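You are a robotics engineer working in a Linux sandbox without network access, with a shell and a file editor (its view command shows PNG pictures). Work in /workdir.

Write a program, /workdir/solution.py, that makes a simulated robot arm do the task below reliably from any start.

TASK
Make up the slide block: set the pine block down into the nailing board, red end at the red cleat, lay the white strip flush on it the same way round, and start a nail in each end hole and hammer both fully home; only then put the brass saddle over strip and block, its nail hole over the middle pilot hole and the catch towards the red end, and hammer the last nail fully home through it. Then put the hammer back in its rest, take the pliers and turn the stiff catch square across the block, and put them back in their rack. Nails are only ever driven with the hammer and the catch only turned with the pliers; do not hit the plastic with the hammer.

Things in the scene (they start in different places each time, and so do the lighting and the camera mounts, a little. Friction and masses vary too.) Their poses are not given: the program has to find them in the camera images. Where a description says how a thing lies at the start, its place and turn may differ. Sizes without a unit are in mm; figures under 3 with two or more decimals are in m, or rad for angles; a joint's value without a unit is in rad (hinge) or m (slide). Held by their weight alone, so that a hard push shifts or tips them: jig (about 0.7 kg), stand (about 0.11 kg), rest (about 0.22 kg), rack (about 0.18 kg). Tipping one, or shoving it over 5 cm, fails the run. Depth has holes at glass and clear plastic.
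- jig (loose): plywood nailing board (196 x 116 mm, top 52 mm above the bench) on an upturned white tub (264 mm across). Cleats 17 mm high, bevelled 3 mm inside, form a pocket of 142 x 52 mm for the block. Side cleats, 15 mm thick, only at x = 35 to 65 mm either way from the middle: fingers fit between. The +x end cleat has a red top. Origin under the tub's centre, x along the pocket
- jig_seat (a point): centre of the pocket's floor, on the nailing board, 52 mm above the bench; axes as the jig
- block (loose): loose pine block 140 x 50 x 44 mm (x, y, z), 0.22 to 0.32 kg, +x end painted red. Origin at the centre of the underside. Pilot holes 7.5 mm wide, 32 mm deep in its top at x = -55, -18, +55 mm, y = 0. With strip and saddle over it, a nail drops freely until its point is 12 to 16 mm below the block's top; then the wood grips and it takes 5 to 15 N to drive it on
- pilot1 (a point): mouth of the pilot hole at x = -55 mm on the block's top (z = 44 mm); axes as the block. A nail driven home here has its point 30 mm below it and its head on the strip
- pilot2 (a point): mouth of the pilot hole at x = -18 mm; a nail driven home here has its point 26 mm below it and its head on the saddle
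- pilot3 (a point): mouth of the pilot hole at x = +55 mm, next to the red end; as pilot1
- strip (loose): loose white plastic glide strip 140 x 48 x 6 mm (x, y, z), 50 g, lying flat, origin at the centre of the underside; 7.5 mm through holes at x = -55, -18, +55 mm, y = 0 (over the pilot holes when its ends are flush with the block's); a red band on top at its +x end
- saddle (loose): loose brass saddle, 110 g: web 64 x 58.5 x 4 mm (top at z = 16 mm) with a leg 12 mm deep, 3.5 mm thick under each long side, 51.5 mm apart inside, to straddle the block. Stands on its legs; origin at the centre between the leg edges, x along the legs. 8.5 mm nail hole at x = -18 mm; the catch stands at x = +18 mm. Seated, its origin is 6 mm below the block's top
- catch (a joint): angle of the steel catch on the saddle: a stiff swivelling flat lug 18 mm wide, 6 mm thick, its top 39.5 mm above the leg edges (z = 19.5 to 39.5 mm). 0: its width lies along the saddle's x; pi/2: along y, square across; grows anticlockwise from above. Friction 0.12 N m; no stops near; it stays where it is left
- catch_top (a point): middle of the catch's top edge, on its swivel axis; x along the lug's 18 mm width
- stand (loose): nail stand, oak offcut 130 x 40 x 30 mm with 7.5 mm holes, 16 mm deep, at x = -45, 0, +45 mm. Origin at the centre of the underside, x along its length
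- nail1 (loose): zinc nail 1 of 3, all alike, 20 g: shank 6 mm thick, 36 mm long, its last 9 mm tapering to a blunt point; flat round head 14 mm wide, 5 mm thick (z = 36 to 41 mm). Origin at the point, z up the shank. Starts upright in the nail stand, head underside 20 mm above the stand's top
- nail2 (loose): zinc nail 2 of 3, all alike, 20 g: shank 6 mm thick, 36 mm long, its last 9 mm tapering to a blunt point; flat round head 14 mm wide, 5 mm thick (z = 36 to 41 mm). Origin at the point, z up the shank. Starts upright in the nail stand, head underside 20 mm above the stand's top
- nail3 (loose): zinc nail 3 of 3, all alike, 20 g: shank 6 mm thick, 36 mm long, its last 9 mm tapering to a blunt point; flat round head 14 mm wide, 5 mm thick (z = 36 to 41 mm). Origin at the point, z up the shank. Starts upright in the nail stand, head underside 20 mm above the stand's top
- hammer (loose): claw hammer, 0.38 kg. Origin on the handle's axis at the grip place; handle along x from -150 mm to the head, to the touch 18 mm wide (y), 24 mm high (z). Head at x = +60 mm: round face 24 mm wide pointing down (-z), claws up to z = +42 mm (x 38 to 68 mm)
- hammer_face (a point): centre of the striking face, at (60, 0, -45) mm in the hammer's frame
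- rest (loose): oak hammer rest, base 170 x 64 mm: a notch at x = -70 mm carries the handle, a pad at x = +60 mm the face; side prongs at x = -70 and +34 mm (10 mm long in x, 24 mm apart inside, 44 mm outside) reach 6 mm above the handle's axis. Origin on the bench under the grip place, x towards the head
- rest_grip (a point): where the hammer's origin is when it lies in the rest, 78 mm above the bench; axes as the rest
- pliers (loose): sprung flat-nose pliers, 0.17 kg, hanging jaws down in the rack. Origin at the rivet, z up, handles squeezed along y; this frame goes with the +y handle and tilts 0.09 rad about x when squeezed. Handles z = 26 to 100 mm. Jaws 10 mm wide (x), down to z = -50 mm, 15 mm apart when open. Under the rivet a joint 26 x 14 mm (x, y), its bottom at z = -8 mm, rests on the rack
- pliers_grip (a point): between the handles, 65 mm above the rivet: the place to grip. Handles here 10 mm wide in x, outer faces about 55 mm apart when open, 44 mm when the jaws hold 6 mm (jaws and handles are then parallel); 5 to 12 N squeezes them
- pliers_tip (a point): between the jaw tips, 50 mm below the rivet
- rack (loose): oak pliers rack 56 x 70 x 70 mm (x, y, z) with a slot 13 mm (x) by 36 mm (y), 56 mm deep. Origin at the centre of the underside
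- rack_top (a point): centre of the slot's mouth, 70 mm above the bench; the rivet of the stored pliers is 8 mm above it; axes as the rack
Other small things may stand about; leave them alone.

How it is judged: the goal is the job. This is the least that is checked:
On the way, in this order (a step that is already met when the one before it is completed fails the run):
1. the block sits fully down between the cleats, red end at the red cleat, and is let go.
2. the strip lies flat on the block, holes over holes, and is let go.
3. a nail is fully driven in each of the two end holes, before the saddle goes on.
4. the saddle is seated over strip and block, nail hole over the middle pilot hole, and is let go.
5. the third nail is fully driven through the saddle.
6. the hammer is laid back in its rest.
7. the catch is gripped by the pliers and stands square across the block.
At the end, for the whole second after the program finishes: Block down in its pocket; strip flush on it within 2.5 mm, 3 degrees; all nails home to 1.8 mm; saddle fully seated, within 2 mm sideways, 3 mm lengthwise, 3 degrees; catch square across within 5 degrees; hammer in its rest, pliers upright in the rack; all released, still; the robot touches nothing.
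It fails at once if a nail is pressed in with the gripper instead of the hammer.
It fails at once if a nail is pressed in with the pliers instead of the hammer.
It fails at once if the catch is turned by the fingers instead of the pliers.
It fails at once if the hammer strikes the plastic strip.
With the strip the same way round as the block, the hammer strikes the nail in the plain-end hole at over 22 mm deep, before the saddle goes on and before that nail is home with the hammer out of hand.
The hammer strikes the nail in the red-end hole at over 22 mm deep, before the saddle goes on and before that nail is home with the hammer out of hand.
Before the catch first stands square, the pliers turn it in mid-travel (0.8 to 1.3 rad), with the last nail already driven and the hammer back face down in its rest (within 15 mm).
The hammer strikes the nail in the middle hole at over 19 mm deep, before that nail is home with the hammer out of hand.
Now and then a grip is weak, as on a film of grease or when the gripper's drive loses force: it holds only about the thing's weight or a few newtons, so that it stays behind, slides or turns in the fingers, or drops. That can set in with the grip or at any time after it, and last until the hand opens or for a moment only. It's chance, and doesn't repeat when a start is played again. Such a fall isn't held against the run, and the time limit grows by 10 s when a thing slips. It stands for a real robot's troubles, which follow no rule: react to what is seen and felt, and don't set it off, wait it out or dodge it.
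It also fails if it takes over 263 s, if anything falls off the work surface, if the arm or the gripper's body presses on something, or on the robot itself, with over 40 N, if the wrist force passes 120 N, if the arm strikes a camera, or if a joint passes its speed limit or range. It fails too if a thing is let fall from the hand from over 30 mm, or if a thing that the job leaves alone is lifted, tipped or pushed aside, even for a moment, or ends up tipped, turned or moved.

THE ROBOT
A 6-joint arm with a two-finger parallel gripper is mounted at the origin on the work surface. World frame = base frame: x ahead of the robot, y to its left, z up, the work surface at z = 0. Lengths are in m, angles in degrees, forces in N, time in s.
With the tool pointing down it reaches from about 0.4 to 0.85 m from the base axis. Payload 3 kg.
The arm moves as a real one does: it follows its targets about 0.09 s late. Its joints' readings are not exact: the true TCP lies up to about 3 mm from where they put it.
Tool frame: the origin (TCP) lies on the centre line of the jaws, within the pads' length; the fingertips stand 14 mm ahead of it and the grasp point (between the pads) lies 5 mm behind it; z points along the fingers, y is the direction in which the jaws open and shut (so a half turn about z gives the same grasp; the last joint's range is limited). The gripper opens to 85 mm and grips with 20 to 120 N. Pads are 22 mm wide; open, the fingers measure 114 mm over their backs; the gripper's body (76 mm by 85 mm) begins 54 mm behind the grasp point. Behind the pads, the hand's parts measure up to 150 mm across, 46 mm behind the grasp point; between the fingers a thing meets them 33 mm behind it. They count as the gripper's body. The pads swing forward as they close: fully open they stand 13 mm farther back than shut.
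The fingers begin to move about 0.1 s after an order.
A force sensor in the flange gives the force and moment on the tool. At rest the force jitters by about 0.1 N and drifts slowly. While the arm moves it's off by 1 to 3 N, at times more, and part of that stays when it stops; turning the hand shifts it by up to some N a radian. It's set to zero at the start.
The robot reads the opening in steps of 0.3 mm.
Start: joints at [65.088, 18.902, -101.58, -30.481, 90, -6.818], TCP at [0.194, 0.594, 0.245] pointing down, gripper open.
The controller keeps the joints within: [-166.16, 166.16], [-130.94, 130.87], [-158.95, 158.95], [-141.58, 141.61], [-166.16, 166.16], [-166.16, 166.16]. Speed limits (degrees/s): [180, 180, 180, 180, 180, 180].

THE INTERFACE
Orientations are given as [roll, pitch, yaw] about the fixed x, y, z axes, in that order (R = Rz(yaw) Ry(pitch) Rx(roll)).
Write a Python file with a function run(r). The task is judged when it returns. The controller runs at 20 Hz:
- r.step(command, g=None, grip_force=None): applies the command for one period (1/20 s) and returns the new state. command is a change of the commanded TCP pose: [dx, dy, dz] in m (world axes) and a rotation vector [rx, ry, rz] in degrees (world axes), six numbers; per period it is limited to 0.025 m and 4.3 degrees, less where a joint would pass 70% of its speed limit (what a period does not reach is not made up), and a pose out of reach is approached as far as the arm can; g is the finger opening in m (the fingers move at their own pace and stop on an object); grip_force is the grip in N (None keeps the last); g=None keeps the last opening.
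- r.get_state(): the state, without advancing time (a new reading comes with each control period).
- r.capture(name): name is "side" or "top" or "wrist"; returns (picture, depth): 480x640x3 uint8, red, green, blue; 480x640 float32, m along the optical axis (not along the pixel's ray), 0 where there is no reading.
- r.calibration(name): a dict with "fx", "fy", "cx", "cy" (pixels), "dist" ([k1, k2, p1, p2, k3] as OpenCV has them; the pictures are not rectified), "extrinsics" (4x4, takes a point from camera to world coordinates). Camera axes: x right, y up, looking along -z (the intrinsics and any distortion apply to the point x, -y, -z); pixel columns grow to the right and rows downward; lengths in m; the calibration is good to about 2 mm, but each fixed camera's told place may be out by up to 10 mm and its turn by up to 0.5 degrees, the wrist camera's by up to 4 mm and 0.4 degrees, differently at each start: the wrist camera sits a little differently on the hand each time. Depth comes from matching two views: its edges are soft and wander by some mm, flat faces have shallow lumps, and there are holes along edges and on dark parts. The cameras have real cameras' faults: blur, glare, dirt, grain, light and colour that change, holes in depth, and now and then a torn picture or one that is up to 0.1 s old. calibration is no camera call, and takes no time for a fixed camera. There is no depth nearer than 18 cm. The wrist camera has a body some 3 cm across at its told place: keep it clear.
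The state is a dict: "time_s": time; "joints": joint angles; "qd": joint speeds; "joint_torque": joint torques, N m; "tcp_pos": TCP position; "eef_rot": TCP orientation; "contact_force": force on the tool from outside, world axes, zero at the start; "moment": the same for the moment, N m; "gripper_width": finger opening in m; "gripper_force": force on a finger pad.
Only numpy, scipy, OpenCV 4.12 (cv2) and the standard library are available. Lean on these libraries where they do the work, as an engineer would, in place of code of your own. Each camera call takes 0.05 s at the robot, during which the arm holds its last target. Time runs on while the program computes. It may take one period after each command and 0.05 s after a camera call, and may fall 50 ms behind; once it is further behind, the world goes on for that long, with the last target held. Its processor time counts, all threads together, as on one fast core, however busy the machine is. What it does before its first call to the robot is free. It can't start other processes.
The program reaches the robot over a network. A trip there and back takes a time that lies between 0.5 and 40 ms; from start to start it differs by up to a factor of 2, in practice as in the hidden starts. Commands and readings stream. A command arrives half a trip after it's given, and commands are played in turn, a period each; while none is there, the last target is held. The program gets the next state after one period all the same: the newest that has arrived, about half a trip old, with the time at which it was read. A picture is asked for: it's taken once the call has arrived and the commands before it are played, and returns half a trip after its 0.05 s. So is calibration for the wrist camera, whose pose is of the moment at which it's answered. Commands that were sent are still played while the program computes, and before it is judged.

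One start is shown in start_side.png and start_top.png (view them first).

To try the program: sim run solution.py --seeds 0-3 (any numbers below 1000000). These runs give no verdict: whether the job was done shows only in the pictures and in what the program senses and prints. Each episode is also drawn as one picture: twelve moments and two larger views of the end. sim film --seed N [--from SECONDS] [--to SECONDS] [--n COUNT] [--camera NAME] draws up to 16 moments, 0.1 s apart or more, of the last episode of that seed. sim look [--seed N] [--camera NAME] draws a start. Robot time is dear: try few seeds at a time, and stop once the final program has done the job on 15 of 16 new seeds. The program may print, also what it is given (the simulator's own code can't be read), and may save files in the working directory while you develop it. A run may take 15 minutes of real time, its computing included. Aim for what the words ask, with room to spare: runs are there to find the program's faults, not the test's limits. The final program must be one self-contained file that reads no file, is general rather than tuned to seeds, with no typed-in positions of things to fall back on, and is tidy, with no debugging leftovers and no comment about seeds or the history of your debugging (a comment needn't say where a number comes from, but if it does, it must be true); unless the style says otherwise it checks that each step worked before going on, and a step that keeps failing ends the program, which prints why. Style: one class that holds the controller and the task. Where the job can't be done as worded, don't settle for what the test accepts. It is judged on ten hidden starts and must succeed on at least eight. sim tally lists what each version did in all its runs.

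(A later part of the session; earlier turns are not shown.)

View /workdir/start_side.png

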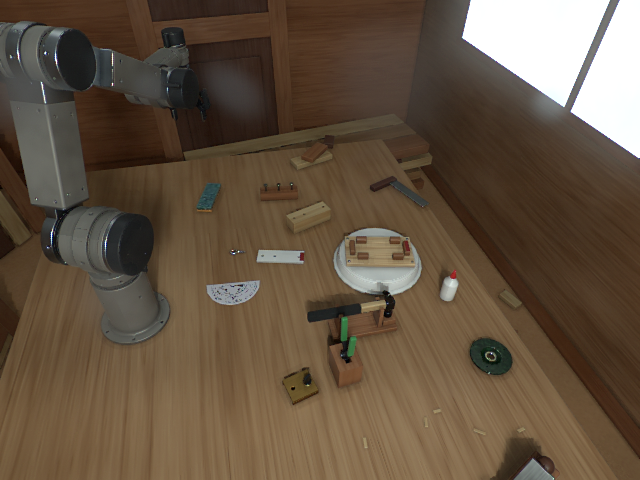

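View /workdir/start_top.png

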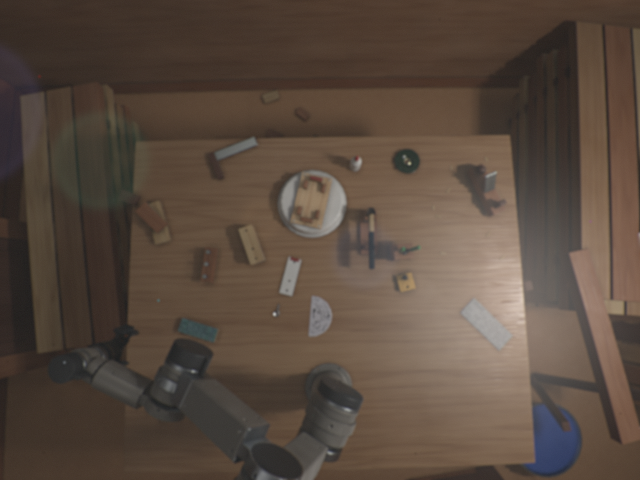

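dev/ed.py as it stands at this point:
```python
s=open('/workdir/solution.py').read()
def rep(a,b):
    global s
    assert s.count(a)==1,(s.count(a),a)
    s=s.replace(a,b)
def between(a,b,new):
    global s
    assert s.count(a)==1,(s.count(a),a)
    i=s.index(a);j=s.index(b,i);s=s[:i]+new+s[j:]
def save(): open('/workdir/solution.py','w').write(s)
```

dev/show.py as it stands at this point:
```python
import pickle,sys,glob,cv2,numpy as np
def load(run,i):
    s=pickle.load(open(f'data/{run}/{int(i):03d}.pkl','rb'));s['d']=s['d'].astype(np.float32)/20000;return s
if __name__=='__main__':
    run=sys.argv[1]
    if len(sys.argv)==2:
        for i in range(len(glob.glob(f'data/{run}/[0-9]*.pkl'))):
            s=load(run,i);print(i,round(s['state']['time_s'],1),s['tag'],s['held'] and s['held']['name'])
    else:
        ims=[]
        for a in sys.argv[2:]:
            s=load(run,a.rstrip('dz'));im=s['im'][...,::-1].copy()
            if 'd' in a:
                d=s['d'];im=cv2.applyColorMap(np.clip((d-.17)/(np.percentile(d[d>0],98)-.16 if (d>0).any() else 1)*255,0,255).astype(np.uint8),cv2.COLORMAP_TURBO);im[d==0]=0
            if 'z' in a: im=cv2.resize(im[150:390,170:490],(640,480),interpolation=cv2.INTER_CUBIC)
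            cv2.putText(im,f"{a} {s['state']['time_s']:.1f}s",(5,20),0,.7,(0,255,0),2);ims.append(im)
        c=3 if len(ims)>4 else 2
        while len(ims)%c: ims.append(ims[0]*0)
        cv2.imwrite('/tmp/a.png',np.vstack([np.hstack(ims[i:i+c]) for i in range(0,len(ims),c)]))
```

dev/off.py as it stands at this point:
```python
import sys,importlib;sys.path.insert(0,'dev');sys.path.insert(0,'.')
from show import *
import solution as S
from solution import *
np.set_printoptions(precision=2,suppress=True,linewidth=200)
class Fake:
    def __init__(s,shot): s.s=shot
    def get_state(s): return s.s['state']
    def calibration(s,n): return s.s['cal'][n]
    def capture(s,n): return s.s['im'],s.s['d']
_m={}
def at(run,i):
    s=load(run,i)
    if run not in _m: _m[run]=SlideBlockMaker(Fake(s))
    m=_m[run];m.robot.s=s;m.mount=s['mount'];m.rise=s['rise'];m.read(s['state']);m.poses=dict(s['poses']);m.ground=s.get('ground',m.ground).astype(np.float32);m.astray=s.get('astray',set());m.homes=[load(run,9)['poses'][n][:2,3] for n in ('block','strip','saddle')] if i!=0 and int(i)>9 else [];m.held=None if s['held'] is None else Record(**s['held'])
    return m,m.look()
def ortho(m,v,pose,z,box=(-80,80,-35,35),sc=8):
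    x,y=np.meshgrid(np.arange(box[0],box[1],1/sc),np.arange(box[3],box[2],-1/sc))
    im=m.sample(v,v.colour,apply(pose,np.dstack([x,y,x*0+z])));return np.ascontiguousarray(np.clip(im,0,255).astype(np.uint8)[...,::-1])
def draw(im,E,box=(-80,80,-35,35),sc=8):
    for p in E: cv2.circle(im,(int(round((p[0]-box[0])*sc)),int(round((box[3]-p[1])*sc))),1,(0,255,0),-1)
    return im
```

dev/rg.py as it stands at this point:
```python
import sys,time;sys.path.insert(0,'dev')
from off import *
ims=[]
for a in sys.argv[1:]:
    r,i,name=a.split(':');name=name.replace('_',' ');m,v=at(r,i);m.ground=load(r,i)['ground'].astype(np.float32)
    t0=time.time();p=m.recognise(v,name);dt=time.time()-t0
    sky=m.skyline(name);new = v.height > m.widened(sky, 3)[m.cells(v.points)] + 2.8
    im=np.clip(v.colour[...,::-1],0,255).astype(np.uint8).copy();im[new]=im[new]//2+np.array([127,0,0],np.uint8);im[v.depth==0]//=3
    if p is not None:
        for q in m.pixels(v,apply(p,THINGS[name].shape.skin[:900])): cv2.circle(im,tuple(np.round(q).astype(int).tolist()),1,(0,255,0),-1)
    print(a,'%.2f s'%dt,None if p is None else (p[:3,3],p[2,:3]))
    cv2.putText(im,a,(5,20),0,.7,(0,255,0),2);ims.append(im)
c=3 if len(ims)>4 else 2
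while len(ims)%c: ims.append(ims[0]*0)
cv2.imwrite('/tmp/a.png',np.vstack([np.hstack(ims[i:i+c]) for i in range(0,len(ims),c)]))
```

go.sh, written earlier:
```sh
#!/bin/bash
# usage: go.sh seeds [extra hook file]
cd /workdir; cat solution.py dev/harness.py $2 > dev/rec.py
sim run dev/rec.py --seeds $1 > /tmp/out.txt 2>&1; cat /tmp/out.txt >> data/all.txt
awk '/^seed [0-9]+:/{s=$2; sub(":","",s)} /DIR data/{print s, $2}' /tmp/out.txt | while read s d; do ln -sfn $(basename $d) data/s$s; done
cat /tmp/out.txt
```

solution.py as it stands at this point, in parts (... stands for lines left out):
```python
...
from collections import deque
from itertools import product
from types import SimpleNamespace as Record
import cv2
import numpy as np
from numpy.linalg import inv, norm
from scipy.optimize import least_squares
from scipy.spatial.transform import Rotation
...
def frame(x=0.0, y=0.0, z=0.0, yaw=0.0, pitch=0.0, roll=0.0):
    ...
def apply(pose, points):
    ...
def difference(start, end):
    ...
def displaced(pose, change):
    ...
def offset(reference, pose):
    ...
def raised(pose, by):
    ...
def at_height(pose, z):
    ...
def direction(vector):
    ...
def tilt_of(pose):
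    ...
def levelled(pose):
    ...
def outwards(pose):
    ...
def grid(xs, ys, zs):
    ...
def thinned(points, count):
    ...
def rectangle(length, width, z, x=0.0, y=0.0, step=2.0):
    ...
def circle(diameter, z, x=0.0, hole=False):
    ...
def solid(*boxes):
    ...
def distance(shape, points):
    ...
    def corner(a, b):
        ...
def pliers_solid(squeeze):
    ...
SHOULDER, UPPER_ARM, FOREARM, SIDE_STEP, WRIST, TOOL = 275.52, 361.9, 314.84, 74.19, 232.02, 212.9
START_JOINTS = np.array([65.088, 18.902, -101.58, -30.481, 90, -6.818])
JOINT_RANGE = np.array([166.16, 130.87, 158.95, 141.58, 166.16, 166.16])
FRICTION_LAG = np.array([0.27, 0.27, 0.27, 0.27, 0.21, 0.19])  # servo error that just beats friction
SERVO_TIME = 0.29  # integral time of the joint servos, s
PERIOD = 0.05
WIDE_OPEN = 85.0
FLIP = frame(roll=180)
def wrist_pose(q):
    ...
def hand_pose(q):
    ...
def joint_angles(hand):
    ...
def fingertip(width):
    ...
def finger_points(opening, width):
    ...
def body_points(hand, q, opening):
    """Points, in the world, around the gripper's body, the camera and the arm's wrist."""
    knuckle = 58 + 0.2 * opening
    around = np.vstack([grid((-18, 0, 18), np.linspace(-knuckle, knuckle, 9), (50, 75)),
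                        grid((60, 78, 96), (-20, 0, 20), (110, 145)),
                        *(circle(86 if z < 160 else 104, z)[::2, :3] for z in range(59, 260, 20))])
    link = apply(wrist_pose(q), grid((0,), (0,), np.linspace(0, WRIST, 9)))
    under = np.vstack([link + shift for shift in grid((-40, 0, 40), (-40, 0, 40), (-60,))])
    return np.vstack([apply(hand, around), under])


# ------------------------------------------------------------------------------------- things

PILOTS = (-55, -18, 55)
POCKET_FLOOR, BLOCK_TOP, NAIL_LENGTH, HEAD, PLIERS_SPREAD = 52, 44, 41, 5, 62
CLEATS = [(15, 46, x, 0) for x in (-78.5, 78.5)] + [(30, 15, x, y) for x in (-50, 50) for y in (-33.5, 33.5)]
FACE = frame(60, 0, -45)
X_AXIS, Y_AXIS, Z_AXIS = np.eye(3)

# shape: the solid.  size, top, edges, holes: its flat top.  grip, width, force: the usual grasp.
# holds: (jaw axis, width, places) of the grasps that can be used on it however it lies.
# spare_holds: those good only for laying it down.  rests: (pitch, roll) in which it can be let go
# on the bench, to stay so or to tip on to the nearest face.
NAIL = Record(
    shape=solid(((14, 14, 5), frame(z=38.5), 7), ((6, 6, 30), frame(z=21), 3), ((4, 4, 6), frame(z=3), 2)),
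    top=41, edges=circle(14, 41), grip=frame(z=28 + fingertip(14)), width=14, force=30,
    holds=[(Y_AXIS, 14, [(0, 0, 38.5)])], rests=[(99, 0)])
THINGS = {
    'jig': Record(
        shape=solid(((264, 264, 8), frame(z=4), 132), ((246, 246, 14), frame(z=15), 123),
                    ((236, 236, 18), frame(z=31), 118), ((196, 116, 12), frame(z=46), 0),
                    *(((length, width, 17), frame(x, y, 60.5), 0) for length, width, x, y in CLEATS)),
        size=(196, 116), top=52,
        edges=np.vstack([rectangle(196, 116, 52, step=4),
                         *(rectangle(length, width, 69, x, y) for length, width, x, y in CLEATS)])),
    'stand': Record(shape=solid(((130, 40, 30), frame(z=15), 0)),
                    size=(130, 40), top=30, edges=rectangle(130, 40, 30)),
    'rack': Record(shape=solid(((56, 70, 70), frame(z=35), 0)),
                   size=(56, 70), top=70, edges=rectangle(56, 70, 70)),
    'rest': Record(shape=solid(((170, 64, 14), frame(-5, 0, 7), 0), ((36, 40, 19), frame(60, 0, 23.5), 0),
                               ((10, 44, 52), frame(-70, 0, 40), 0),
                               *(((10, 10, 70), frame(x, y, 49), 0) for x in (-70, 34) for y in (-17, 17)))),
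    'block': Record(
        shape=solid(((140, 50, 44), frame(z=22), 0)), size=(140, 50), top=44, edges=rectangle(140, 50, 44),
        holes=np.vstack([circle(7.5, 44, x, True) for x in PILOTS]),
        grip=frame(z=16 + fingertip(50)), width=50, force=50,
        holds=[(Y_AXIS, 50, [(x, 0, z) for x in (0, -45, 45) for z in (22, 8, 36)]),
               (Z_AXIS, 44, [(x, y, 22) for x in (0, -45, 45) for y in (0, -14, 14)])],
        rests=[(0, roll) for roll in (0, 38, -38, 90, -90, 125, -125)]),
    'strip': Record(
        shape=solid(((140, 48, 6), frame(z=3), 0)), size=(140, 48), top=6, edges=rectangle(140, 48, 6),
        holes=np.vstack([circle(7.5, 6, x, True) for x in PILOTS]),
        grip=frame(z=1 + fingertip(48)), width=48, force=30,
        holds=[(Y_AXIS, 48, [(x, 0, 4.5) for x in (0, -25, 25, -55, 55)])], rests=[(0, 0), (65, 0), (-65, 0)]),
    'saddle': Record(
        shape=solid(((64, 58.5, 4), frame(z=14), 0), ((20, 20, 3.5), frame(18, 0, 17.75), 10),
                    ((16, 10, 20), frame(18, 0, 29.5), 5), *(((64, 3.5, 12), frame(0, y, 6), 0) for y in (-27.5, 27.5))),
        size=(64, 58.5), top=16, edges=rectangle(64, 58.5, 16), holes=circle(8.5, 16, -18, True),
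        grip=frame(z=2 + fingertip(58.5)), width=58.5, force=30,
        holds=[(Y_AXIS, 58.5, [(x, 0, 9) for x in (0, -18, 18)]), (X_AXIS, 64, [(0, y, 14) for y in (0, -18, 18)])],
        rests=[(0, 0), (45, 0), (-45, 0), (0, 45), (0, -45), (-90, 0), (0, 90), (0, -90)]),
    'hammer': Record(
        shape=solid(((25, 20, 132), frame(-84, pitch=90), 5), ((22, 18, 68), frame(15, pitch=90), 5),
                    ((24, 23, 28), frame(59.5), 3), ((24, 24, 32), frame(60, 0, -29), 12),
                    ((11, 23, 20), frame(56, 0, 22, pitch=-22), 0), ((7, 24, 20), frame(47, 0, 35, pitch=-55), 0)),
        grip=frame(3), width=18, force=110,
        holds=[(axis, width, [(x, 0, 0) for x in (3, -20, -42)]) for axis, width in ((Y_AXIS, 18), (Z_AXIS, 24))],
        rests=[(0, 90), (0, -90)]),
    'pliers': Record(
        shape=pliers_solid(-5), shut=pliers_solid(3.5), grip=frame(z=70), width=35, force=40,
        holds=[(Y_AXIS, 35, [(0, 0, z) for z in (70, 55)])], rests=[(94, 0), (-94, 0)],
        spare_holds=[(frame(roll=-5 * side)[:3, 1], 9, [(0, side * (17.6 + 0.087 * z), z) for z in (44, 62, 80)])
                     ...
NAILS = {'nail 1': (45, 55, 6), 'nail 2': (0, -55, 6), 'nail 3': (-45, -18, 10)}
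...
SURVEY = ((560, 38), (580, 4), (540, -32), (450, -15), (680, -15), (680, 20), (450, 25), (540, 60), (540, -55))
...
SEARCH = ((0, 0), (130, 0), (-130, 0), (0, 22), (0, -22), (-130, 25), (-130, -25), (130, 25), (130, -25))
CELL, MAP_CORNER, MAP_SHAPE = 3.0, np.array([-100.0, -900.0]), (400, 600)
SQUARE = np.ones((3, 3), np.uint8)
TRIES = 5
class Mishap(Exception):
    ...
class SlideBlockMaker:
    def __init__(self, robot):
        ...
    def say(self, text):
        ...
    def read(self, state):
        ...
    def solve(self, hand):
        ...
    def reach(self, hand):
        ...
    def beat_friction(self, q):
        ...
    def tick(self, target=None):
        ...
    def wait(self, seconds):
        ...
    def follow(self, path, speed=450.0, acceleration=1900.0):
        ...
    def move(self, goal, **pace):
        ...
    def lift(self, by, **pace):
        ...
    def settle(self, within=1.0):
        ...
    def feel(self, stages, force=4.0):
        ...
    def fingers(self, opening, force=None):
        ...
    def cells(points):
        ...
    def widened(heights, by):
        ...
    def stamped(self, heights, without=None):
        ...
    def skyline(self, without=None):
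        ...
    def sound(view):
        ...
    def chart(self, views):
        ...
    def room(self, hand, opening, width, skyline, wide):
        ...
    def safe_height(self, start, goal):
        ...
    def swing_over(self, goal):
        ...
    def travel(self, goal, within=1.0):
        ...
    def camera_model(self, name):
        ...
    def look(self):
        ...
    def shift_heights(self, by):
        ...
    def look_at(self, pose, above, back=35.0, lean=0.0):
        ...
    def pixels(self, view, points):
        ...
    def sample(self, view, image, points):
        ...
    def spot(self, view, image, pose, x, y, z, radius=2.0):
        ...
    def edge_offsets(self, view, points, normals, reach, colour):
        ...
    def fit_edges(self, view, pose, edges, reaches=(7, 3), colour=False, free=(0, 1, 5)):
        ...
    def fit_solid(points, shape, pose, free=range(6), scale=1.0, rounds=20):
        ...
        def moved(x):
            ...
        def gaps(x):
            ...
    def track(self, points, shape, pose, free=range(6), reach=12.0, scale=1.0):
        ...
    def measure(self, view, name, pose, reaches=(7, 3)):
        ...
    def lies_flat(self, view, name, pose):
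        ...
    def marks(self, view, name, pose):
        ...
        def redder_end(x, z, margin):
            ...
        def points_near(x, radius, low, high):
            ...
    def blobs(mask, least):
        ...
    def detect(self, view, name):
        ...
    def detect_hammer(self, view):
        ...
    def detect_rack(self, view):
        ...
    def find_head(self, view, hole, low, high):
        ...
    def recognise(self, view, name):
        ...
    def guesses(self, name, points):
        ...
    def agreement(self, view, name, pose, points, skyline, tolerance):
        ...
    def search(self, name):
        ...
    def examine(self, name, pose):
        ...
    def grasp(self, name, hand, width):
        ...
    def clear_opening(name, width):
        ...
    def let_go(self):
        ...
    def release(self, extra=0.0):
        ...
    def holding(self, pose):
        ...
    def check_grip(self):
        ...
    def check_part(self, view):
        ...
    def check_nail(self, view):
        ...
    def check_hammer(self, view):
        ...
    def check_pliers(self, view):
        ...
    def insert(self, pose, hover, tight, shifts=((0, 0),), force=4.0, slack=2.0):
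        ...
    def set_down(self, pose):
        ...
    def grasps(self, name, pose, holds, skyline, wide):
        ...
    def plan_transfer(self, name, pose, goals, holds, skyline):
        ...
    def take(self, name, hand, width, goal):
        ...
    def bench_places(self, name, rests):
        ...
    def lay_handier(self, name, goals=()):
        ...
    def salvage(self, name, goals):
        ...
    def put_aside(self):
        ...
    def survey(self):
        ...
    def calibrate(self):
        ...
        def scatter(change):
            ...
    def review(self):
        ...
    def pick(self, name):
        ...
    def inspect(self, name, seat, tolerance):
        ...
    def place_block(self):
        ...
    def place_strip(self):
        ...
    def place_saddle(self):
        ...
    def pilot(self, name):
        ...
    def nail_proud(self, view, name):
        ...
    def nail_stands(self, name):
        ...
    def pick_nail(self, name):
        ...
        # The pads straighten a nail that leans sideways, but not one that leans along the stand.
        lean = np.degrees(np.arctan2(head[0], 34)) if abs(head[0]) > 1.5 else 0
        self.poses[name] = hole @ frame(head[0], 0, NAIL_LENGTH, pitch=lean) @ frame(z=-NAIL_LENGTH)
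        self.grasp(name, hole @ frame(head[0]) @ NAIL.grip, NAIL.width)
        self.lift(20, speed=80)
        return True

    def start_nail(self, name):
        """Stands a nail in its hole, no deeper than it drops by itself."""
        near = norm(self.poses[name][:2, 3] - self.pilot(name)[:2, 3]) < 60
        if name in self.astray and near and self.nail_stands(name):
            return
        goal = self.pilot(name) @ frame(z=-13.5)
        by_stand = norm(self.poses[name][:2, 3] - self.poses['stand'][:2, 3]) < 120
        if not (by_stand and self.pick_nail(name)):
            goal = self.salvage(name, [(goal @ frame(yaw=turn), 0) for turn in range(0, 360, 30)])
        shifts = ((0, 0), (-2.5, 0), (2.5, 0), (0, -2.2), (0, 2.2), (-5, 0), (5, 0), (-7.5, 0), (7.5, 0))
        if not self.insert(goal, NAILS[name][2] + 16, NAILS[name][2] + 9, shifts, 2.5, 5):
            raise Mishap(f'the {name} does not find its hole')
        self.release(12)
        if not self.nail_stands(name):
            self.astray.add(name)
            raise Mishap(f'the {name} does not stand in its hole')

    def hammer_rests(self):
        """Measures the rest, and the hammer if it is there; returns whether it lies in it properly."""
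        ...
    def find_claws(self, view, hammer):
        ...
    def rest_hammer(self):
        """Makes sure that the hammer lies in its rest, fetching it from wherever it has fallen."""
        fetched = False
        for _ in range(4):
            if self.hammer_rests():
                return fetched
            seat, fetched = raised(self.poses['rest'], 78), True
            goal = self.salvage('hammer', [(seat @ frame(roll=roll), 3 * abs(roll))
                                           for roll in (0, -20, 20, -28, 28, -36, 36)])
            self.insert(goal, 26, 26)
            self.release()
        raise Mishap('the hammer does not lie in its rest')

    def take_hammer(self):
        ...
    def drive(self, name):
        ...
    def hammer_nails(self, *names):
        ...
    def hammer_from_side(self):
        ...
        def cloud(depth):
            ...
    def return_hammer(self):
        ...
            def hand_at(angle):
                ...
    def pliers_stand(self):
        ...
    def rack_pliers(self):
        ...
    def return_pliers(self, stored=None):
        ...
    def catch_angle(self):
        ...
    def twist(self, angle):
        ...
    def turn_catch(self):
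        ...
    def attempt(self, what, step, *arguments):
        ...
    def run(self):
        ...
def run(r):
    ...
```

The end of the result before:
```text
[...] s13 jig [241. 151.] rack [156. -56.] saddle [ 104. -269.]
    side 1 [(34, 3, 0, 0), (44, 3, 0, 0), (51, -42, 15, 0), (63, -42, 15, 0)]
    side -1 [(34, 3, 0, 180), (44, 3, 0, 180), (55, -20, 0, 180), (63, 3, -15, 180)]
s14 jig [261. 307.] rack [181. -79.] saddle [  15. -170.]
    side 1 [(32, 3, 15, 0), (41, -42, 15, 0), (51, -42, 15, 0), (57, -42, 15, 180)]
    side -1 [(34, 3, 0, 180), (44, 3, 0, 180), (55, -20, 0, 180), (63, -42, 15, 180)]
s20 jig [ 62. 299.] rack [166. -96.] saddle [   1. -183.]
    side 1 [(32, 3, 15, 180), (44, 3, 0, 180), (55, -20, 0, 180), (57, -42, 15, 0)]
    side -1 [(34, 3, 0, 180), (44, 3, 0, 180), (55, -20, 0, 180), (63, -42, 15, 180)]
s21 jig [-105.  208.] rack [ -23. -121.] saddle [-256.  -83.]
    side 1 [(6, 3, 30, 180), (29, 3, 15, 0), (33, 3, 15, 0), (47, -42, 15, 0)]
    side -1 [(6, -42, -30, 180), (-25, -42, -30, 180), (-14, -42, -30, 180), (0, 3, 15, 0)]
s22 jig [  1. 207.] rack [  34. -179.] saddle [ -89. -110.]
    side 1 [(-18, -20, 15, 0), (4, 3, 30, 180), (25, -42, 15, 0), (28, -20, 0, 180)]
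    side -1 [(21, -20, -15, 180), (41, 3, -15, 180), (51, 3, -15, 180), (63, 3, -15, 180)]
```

```bash
cd /workdir && python3 - <<'E'
import sys;sys.path.insert(0,'dev')
from ed import *
between("        goal = self.pilot(name) @ frame(z=-13.5)\n","        self.release(12)",'''        by_stand = norm(self.poses[name][:2, 3] - self.poses['stand'][:2, 3]) < 120
        if not (by_stand and self.pick_nail(name)):
            # A fallen nail is held askew, so it goes back into the stand for a proper grip.
            hole = self.poses['stand'] @ frame(NAILS[name][0], 0, 14)
            goals = [(hole @ frame(z=z, yaw=turn), 3 * z) for z in (1, 4) for turn in range(0, 360, 30)]
            self.insert_nail(self.salvage(name, goals), 19, 12, 6)
            self.release()
            if not self.pick_nail(name):
                self.astray.add(name)
                raise Mishap(f'the {name} does not stand in the stand')
        cover = NAILS[name][2]
        self.insert_nail(self.pilot(name) @ frame(z=-13.5), cover + 16, cover + 9, 5)
''')
rep('''    def start_nail(self, name):''','''    def insert_nail(self, goal, hover, tight, slack):
        shifts = ((0, 0), (-2.5, 0), (2.5, 0), (0, -2.2), (0, 2.2), (-5, 0), (5, 0), (-7.5, 0), (7.5, 0))
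        if not self.insert(goal, hover, tight, shifts, 2.5, slack):
            raise Mishap(f'the {self.held.name} does not find its hole')

    def start_nail(self, name):''')
rep("for roll in (0, -20, 20, -28, 28, -36, 36)])","for roll in (0, -20, 20, -28, 28, -36, 36, -45, 45)])")
rep("holds=[(Y_AXIS, 48, [(x, 0, 4.5) for x in (0, -25, 25, -55, 55)])], rests=","holds=[(Y_AXIS, 48, [(x, 0, z) for x in (0, -25, 25, -60, 60) for z in (4.5, 1.5)])],\n        rests=")
save()
E
cat > dev/queue.txt <<'E'
[('block','insert/swing_over/follow',10,5,6),('nail 1','insert/swing_over/follow',4,6,6),('saddle','insert/swing_over/follow',10,5,6)]
[('nail 2','insert/swing_over/follow',18,6,6),('pliers','twist/swing_over/follow',8,32,14)]
[('hammer','drive/swing_over/follow',6,5,8),('nail 3','insert/swing_over/follow',24,6,6)]
[('hammer','return_hammer/insert/swing_over/follow',12,5,8),('saddle','insert/swing_over/follow',24,5,6)]
E
dev/go.sh 24-27 dev/hook.py | grep -vE "hammer neck|insert .*short None|in hand|nail slide|room |mount|bench|block outline"
```

```text
seed 24: ran (13.92 s, 0.1 s of it while the program computed)
  peaks (forces smoothed over 0.04 s; joint_speed as a share of its limit): {'wrist_N': 1.52, 'joint_speed': 0.49}
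  printed:
    DIR data/run_222782_27428
    INJECT [['hammer', 'drive/swing_over/follow', 6, 5, 8], ['nail 3', 'insert/swing_over/follow', 24, 6, 6]]
      9.2 s: finding the things: done
     11.3 s: calibrating: cannot see the strip well enough to calibrate the camera
     11.7 s: calibrating: cannot see the strip well enough to calibrate the camera
     12.0 s: calibrating: cannot see the strip well enough to calibrate the camera
     12.2 s: calibrating: cannot see the strip well enough to calibrate the camera
     12.5 s: calibrating: cannot see the strip well enough to calibrate the camera
     12.5 s: giving up: calibrating has failed 5 times
seed 25: ran (217.38 s, 5.8 s of it while the program computed)
  peaks (forces smoothed over 0.04 s; joint_speed as a share of its limit): {'wrist_N': 37.99, 'joint_speed': 0.56}
  printed:
    DIR data/run_222781_27429
    INJECT [['hammer', 'return_hammer/insert/swing_over/follow', 12, 5, 8], ['saddle', 'insert/swing_over/follow', 24, 5, 6]]
      4.6 s: finding the things: done
     14.5 s: calibrating: done
     26.4 s:   block placed [-0.27 -0.29  0.    0.    0.   -0.02] share 0.99 flat True marks 0.55
     26.4 s: setting the block: done
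     35.6 s:   strip placed [-0.13 -0.26  0.    0.    0.    0.09] share 1.00 flat True marks 1.17
     35.6 s: laying the strip: done
     46.9 s:   nail 1 head [ 0.1  4.3 19.7] proud 8.96
     46.9 s: starting the red end nail: done
     58.0 s:   nail 2 head [ 0.3  2.5 20.2] proud 9.25
     58.0 s: starting the plain end nail: done
     59.3 s:   hammer 0.95 rest 0.96 1.5 0.6 -1.1 0.3 claws True
     67.0 s:   nail 1 head [ 1.3  0.4 11.1] proud 0.10
     71.3 s:   nail 2 head [ 1.5  0.5 10.8] proud -0.17
     71.9 s: INJECT hammer at [ 552. -157.  185.]
     72.3 s: hammering the end nails: the hammer has turned in the fingers
     72.7 s: hammering the end nails: the hammer has slipped out of the fingers
     73.7 s:   hammer 0.00 rest 0.96 -0.1 0.1 0.0 0.3 claws False
     75.1 s:   recognise 0.87
     76.9 s:   recognise 0.92
     76.9 s:   at [ 613. -208.   58.]
     76.9 s: found the hammer, tilted 85 degrees
     76.9 s:   plan width 24 tilt 30 -> 47 goal [ 519. -295.   78.] tilt 45
     90.2 s:   insert hammer (0, 0) short 8.496424470936418 error [-0.16 -0.36  8.6  -0.13 -0.05 -0.08]
     95.7 s:   hammer 0.67 rest 0.93 0.4 1.5 29.4 -3.1 claws False
     97.1 s:   recognise 0.90
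     98.8 s:   recognise 0.92
     98.8 s:   at [ 516. -297.   83.]
     98.8 s: found the hammer, tilted 31 degrees
     98.8 s:   plan width 18 tilt 30 -> 7 goal [ 520. -295.   78.] tilt 0
    107.6 s:   insert hammer (0, 0) short 0.28764171489261514 error [ 0.13  0.06  0.7  -0.03 -0.04  0.01]
    109.7 s:   hammer 0.96 rest 0.95 2.0 0.4 -1.2 0.4 claws True
    109.7 s: hammering the end nails: done
    111.2 s:   plan width 64 tilt 0 -> 0 goal [526. 217.  -0.] tilt 0
    115.3 s: seating the saddle: the saddle has slipped out of the fingers
    119.8 s:   recognise 0.92
    121.3 s:   recognise 0.94
    121.3 s:   at [ 352. -241.   -0.]
    121.3 s: found the saddle, tilted 0 degrees
    121.3 s:   plan width 64 tilt 0 -> 0 goal [526. 217.  -0.] tilt 0
    132.2 s:   recognise 0.87
    134.0 s:   recognise 0.96
    134.0 s:   at [526. 218.  -0.]
    134.0 s: found the saddle, tilted 0 degrees
    141.8 s: INJECT saddle at [657. -77. 131.]
    142.4 s: seating the saddle: the saddle has slipped out of the fingers
    144.8 s:   recognise 0.91
    146.4 s:   recognise 0.93
    146.4 s:   at [ 660. -100.   93.]
    146.4 s: found the saddle, tilted 7 degrees
    146.4 s:   plan width 64 tilt 0 -> 7 goal [526. 217.  -0.] tilt 0
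    157.5 s:   recognise 0.92
    159.4 s:   recognise 0.96
    159.4 s:   at [526. 219.  -0.]
    159.4 s: found the saddle, tilted 0 degrees
    170.6 s:   saddle placed [ 0.02 -0.02  0.    0.    0.   -0.22] share 0.94 flat True marks 561.00
    170.6 s: seating the saddle: done
    182.2 s:   nail 3 head [ 1.2  2.3 19.9] proud 4.89
    182.2 s: starting the middle nail: done
    183.5 s:   hammer 0.95 rest 0.94 1.8 -0.5 2.3 0.2 claws True
    190.3 s:   nail 3 head [ 1.9  0.8 15.5] proud 0.30
    195.6 s:   hammer 0.95 rest 0.96 -0.7 0.2 -1.1 -0.1 claws True
    195.6 s: hammering the middle nail: done
    197.2 s:   catch -143.0 -143.4 1.00 395
    199.1 s:   pliers in rack 0.97 [-0.3 -0.3  0.7 -0.3  0.7  0. ]
    203.5 s:   pliers 0.94 2194 [ 0.4 -0.  -0.5 -0.  -0.5 -0. ]
    205.6 s:   pliers on the catch 40.8
    209.3 s:   catch 90.7 90.8 1.00 259
    211.0 s:   pliers 0.94 1932 [-0.1  0.  -0.2  0.   0.2  0. ]
    213.9 s:   insert pliers (0, 0) short 0.9041475316062133 error [ 0.2  -0.31  1.22 -0.08 -0.04  0.01]
    215.7 s:   pliers in rack 0.97 [-0.1  1.   0.7 -0.2  0.9 -0. ]
    215.7 s: turning the catch: done
    215.7 s: the slide block is made up
seed 26: ran (133.31 s, 3.62 s of it while the program computed)
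  peaks (forces smoothed over 0.04 s; joint_speed as a share of its limit): {'wrist_N': 11.69, 'joint_speed': 0.53}
  printed:
    DIR data/run_222781_27433
    INJECT [['block', 'insert/swing_over/follow', 10, 5, 6], ['nail 1', 'insert/swing_over/follow', 4, 6, 6], ['saddle', 'insert/swing_over/follow', 10, 5, 6]]
      4.7 s: finding the things: done
     14.3 s: calibrating: done
     21.2 s: INJECT block at [525. 208. 108.]
     21.8 s: setting the block: the block has slipped out of the fingers
     23.4 s:   recognise 1.06
     25.0 s:   recognise 1.12
     25.0 s:   at [594. 127.  -0.]
     25.0 s: found the block, tilted 0 degrees
     35.0 s:   block placed [-0.67 -0.32  0.    0.    0.   -0.05] share 1.00 flat True marks 0.35
     35.0 s: setting the block: done
     43.0 s:   strip placed [ 0.   -0.24  0.    0.    0.    0.08] share 0.98 flat True marks 0.76
     43.0 s: laying the strip: done
     48.1 s: INJECT nail 1 at [486. 422. 154.]
     48.7 s: starting the red end nail: the nail 1 has slipped out of the fingers
     50.1 s:   recognise 0.54
     51.9 s:   recognise 0.99
     51.9 s:   at [516. 396.   1.]
     51.9 s: found the nail 1, tilted 81 degrees
     51.9 s:   plan width 14 tilt 15 -> 66 goal [486. 423.  15.] tilt 0
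     74.0 s:   nail 1 head [ 0.3  4.  19.9] proud 8.78
     74.0 s: starting the red end nail: done
     84.5 s:   nail 2 head [ 0.2  2.6 19.9] proud 8.77
     84.5 s: starting the plain end nail: done
     85.7 s:   hammer 0.95 rest 0.95 2.0 -0.1 1.3 0.2 claws True
     93.2 s:   nail 1 head [ 1.4  0.8 11.1] proud 0.00
     97.4 s:   nail 2 head [ 1.6 -0.5 10.7] proud -0.27
    102.8 s:   hammer 0.97 rest 0.95 0.1 0.1 -1.0 0.4 claws True
    102.8 s: hammering the end nails: done
    110.0 s: INJECT saddle at [ 389. -313.  131.]
    110.5 s: seating the saddle: the saddle has slipped out of the fingers
    113.7 s:   recognise 0.72
    115.4 s:   recognise 0.73
    115.4 s:   at [ 468. -283.    9.]
    115.4 s: found the saddle, tilted 9 degrees
    115.4 s: seating the saddle: cannot get a hold on the saddle as it lies
    119.0 s:   recognise 0.76
    120.8 s:   recognise 0.81
    120.8 s:   at [ 470. -282.    9.]
    120.8 s: found the saddle, tilted 9 degrees
    120.8 s: seating the saddle: cannot get a hold on the saddle as it lies
    124.4 s:   recognise 0.78
    126.1 s:   recognise 0.70
    126.1 s:   at [ 468. -283.    9.]
    126.1 s: found the saddle, tilted 9 degrees
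    126.1 s: seating the saddle: cannot get a hold on the saddle as it lies
    129.6 s:   recognise 0.91
    131.5 s:   recognise 0.94
    131.5 s:   at [ 470. -282.    7.]
    131.5 s: found the saddle, tilted 15 degrees
    131.5 s: seating the saddle: cannot get a hold on the saddle as it lies
    131.5 s: giving up: seating the saddle has failed 5 times
seed 27: ran (71.27 s, 4.47 s of it while the program computed)
  peaks (forces smoothed over 0.04 s; joint_speed as a share of its limit): {'wrist_N': 9.89, 'joint_speed': 0.45}
  printed:
    DIR data/run_222781_27432
    INJECT [['nail 2', 'insert/swing_over/follow', 18, 6, 6], ['pliers', 'twist/swing_over/follow', 8, 32, 14]]
      4.6 s: finding the things: done
     14.2 s: calibrating: done
     25.3 s:   block placed [-0.61 -0.53  0.    0.    0.    0.09] share 0.99 flat True marks 0.44
     25.3 s: setting the block: done
     33.3 s:   strip placed [-0.12 -0.41  0.    0.    0.    0.36] share 0.97 flat True marks 1.07
     33.3 s: laying the strip: done
     43.8 s:   nail 1 head [ 0.6  4.4 19. ] proud 8.44
     43.8 s: starting the red end nail: done
     49.1 s: INJECT nail 2 at [445. 225. 161.]
     49.7 s: starting the plain end nail: the nail 2 has slipped out of the fingers
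     52.3 s:   recognise 0.75
     53.9 s:   recognise 0.80
     53.9 s:   at [429. 135.  61.]
     53.9 s: found the nail 2, tilted 20 degrees
     53.9 s: starting the plain end nail: cannot get a hold on the nail 2 as it lies
     57.3 s:   recognise 0.76
     59.0 s:   recognise 0.79
     59.0 s:   at [429. 135.  61.]
     59.0 s: found the nail 2, tilted 20 degrees
     59.0 s: starting the plain end nail: cannot get a hold on the nail 2 as it lies
     62.2 s:   recognise 0.75
     63.8 s:   recognise 0.77
     63.8 s:   at [428. 135.  61.]
     63.8 s: found the nail 2, tilted 20 degrees
     63.8 s: starting the plain end nail: cannot get a hold on the nail 2 as it lies
     67.1 s:   recognise 0.75
     68.8 s:   recognise 0.82
     68.8 s:   at [429. 136.  61.]
     68.8 s: found the nail 2, tilted 19 degrees
     68.8 s: starting the plain end nail: cannot get a hold on the nail 2 as it lies
     68.8 s: giving up: starting the plain end nail has failed 5 times
seed 24 drawn, picture: /workdir/pics/film_23_24.png
seed 25 drawn, picture: /workdir/pics/film_23_25.png
seed 26 drawn, picture: /workdir/pics/film_23_26.png
seed 27 drawn, picture: /workdir/pics/film_23_27.png
4 run
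```

```bash
cd /workdir && grep -E "^seed.*ran|room saddle" /tmp/out.txt; for s in s25 s26 s27; do python3 dev/show.py $s | grep "examine" | sed 's/<genexpr>.attempt.//' | tr '\n' ';'; echo; done; python3 dev/show.py s24 0 1 2 3 4 5 6
```

View /tmp/a.png

```text
seed 24: ran (13.92 s, 0.1 s of it while the program computed)
seed 25: ran (217.38 s, 5.8 s of it while the program computed)
    111.2 s:   room saddle -44.5 -29.3
    121.3 s:   room saddle -68.7 -29.5
    134.0 s:   room saddle 1.8 61.0
    146.4 s:   room saddle 3.9 49.2
    159.4 s:   room saddle 1.8 61.0
seed 26: ran (133.31 s, 3.62 s of it while the program computed)
    104.3 s:   room saddle 2.0 60.2
    115.4 s:   room saddle -72.9 -91.2
    120.8 s:   room saddle -73.1 -91.0
    126.1 s:   room saddle -73.0 -90.7
    131.5 s:   room saddle -70.7 -125.7
seed 27: ran (71.27 s, 4.47 s of it while the program computed)
38 76.9 hammer_nails/rest_hammer/salvage/search/examine/look_at/look None;41 98.8 hammer_nails/rest_hammer/salvage/search/examine/look_at/look None;46 121.3 place_saddle/pick/search/examine/look_at/look None;48 134.0 place_saddle/pick/search/examine/look_at/look None;55 146.4 place_saddle/pick/search/examine/look_at/look None;57 159.4 place_saddle/pick/search/examine/look_at/look None;
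11 25.0 place_block/pick/search/examine/look_at/look None;23 51.9 start_nail/salvage/search/examine/look_at/look None;50 115.4 place_saddle/pick/search/examine/look_at/look None;53 120.8 place_saddle/pick/search/examine/look_at/look None;56 126.1 place_saddle/pick/search/examine/look_at/look None;59 131.5 place_saddle/pick/search/examine/look_at/look None;
23 53.9 start_nail/salvage/search/examine/look_at/look None;26 59.0 start_nail/salvage/search/examine/look_at/look None;29 63.8 start_nail/salvage/search/examine/look_at/look None;32 68.8 start_nail/salvage/search/examine/look_at/look None;
```

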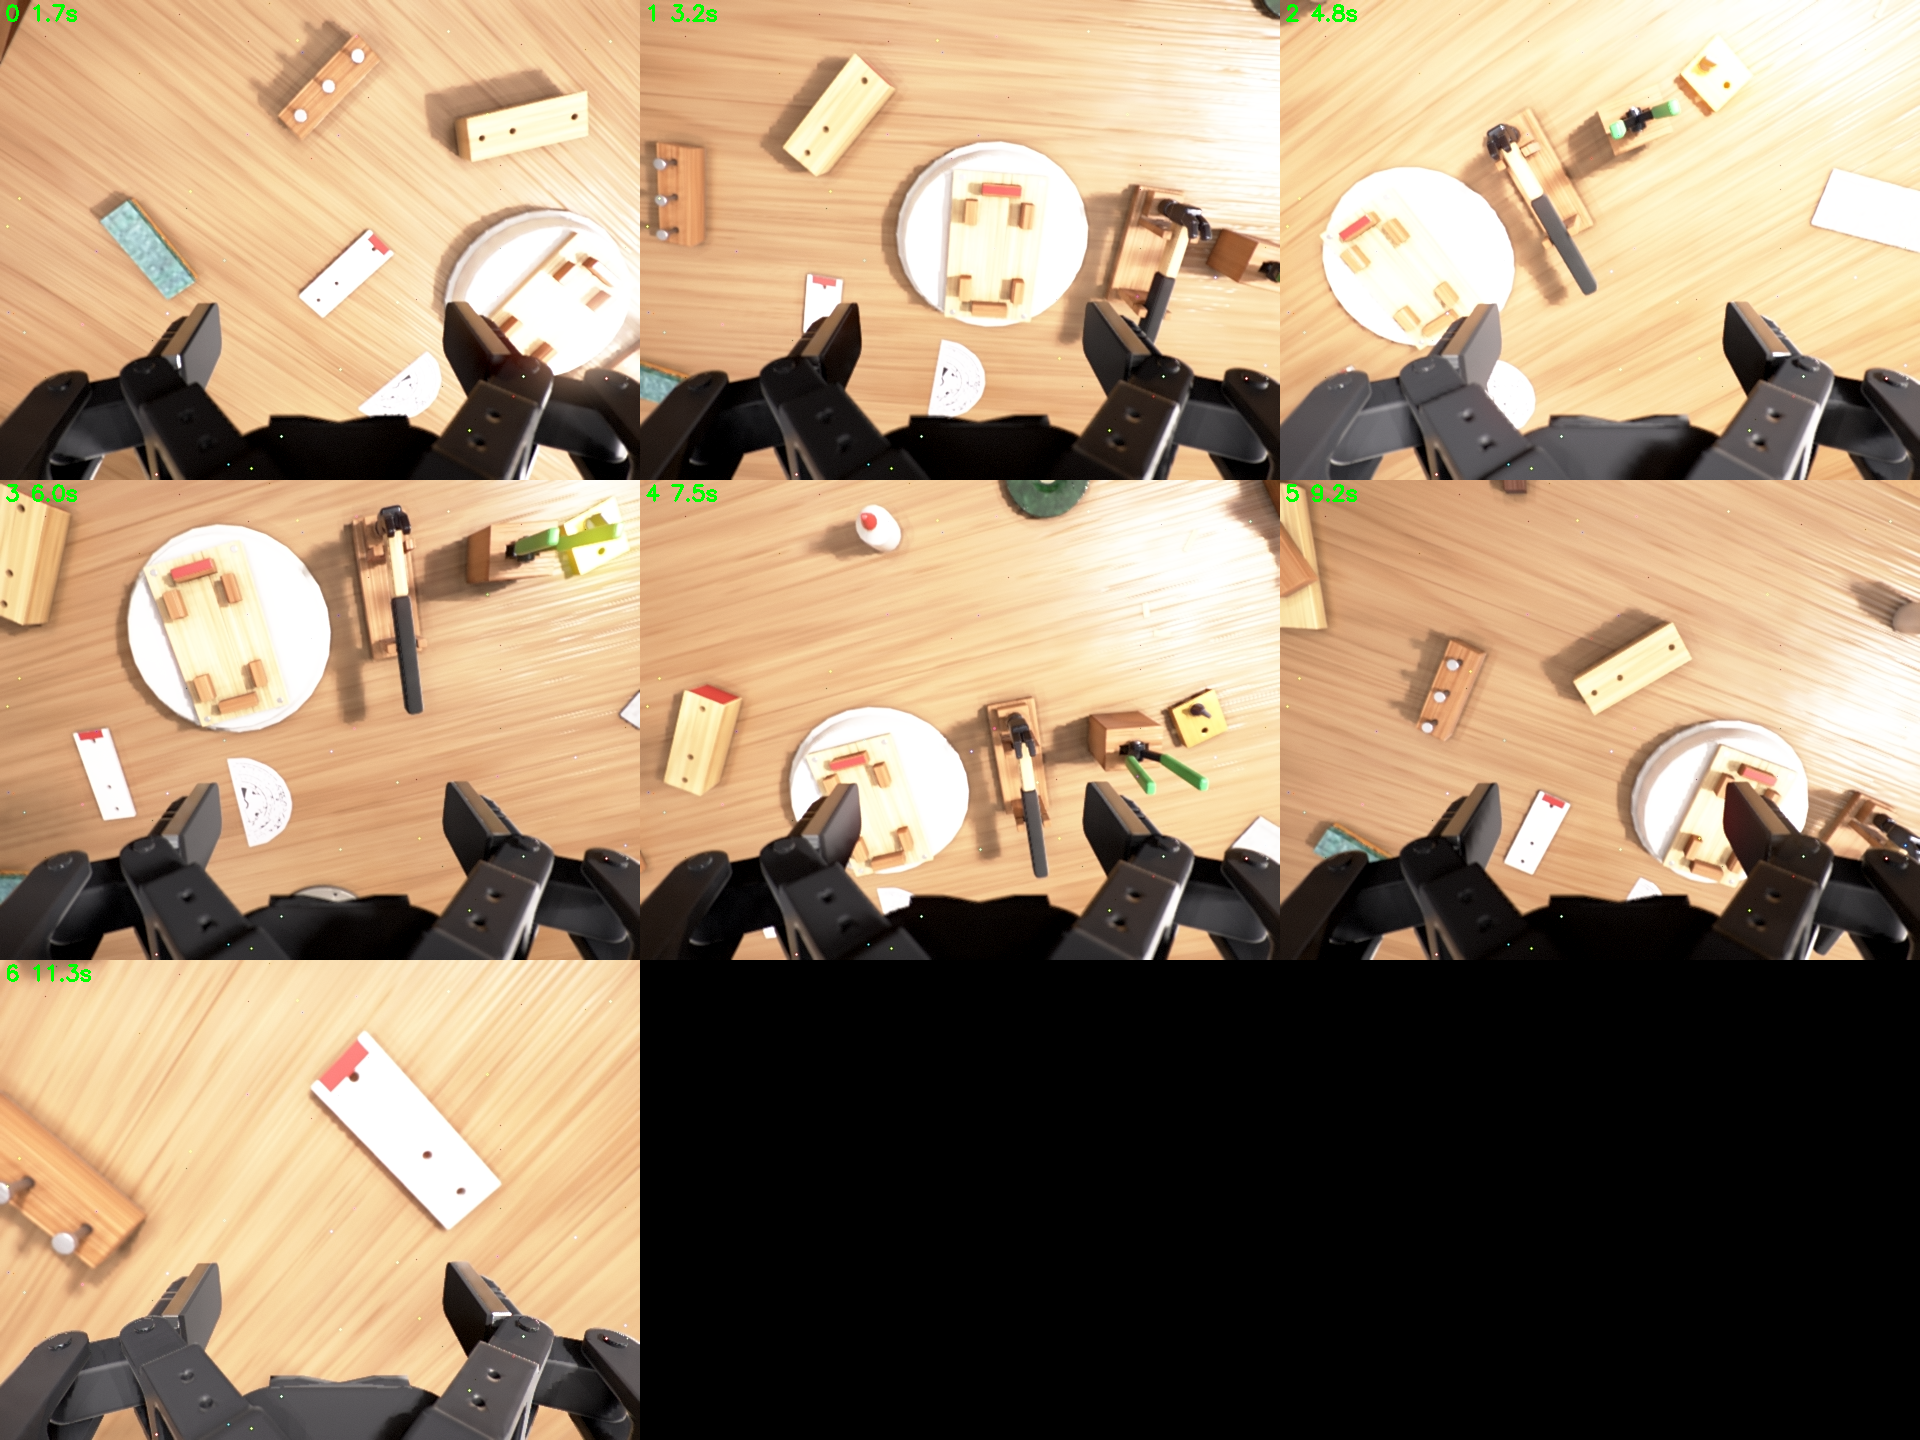

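```bash
cd /workdir && cat > /tmp/t2.py <<'E'
import sys;sys.path.insert(0,'dev')
from off import *
for i in range(6):
    m,v=at('s24',i);o=[]
    for n in ('jig','block','strip','stand','saddle','rack','hammer'):
        sc,p=m.detect_hammer(v) if n=='hammer' else m.detect_rack(v) if n=='rack' else m.detect(v,n)
        if p is not None:o.append(f'{n} {sc:.2f} {p[:2,3].round()} {direction(p[:,0]):.0f}')
    print(i,round(m.rise,1),*o,sep=' | ')
m,v=at('s24',6);p=m.poses['strip'];print(p[:3,3],direction(p[:,0]),m.rise)
for r in ((7,),(7,3),(12,7,3)):
    q,s=m.fit_edges(v,p,THINGS['strip'].edges,r);print(offset(p,q),s)
print(m.spot(v,v.height,p,0,0,6),m.spot(v,v.height,p,0,50,0),m.spot(v,v.height,p,0,-50,0))
E
python3 /tmp/t2.py; python3 dev/rg.py s25:46:saddle s26:59:saddle s27:23:nail_2 s26:23:nail_1 s25:38:hammer s25:41:hammer
```

View /tmp/a.png

```text
0 | 0.8 | block 0.77 [643. 207.] -39 | stand 0.84 [532. 420.] 173
1 | 1.1 | jig 0.61 [502.   4.] -0 | block 0.92 [650. 205.] -39 | stand 0.64 [539. 420.] 172 | hammer 0.91 [ 510. -210.] -4
2 | 0.8 | saddle 0.76 [ 505. -467.] 14 | rack 0.75 [ 513. -353.] 169 | hammer 0.97 [ 518. -214.] -4
3 | 1.0 | jig 0.79 [506.  -0.] -0 | rack 0.80 [ 511. -351.] 169 | hammer 0.95 [ 515. -213.] -5
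4 | 0.6 | block 0.84 [654. 204.] -39 | saddle 0.75 [ 504. -462.] 14 | rack 0.58 [ 513. -348.] 169
5 | 0.6 | block 0.84 [647. 207.] -39 | strip 0.76 [358. 248.] -7 | stand 0.78 [536. 421.] 172
[357.92 248.17   0.  ] -6.889055075869552 1.2790929349139333
[2.75 0.   0.   0.   0.   1.95] 0.14893617021276595
[ 2.57 -0.01  0.    0.    0.    1.25] 0.14893617021276595
[ 2.92 -9.35  0.    0.    0.   -0.06] 0.8617021276595744
5.578627 -0.19041437 -0.75802994
121.3 s:   recognise 0.94
s25:46:saddle 0.27 s (array([ 352.27, -241.33,   -0.18]), array([ 0., -0.,  1.]))
131.5 s:   recognise 0.95
s26:59:saddle 0.32 s (array([ 469.74, -282.19,    6.8 ]), array([0.01, 0.25, 0.97]))
 53.9 s:   recognise 0.80
s27:23:nail_2 0.36 s (array([428.65, 135.41,  61.27]), array([ 0.28, -0.18,  0.94]))
 51.9 s:   recognise 0.99
s26:23:nail_1 0.29 s (array([516.35, 396.24,   1.01]), array([ 0.01, -0.99,  0.15]))
 76.9 s:   recognise 0.92
s25:38:hammer 0.39 s (array([ 612.73, -207.66,   57.6 ]), array([-0.7,  0.7,  0.1]))
 98.8 s:   recognise 0.92
s25:41:hammer 0.45 s (array([ 516.24, -296.59,   83.05]), array([-0.1 ,  0.5 ,  0.86]))
```

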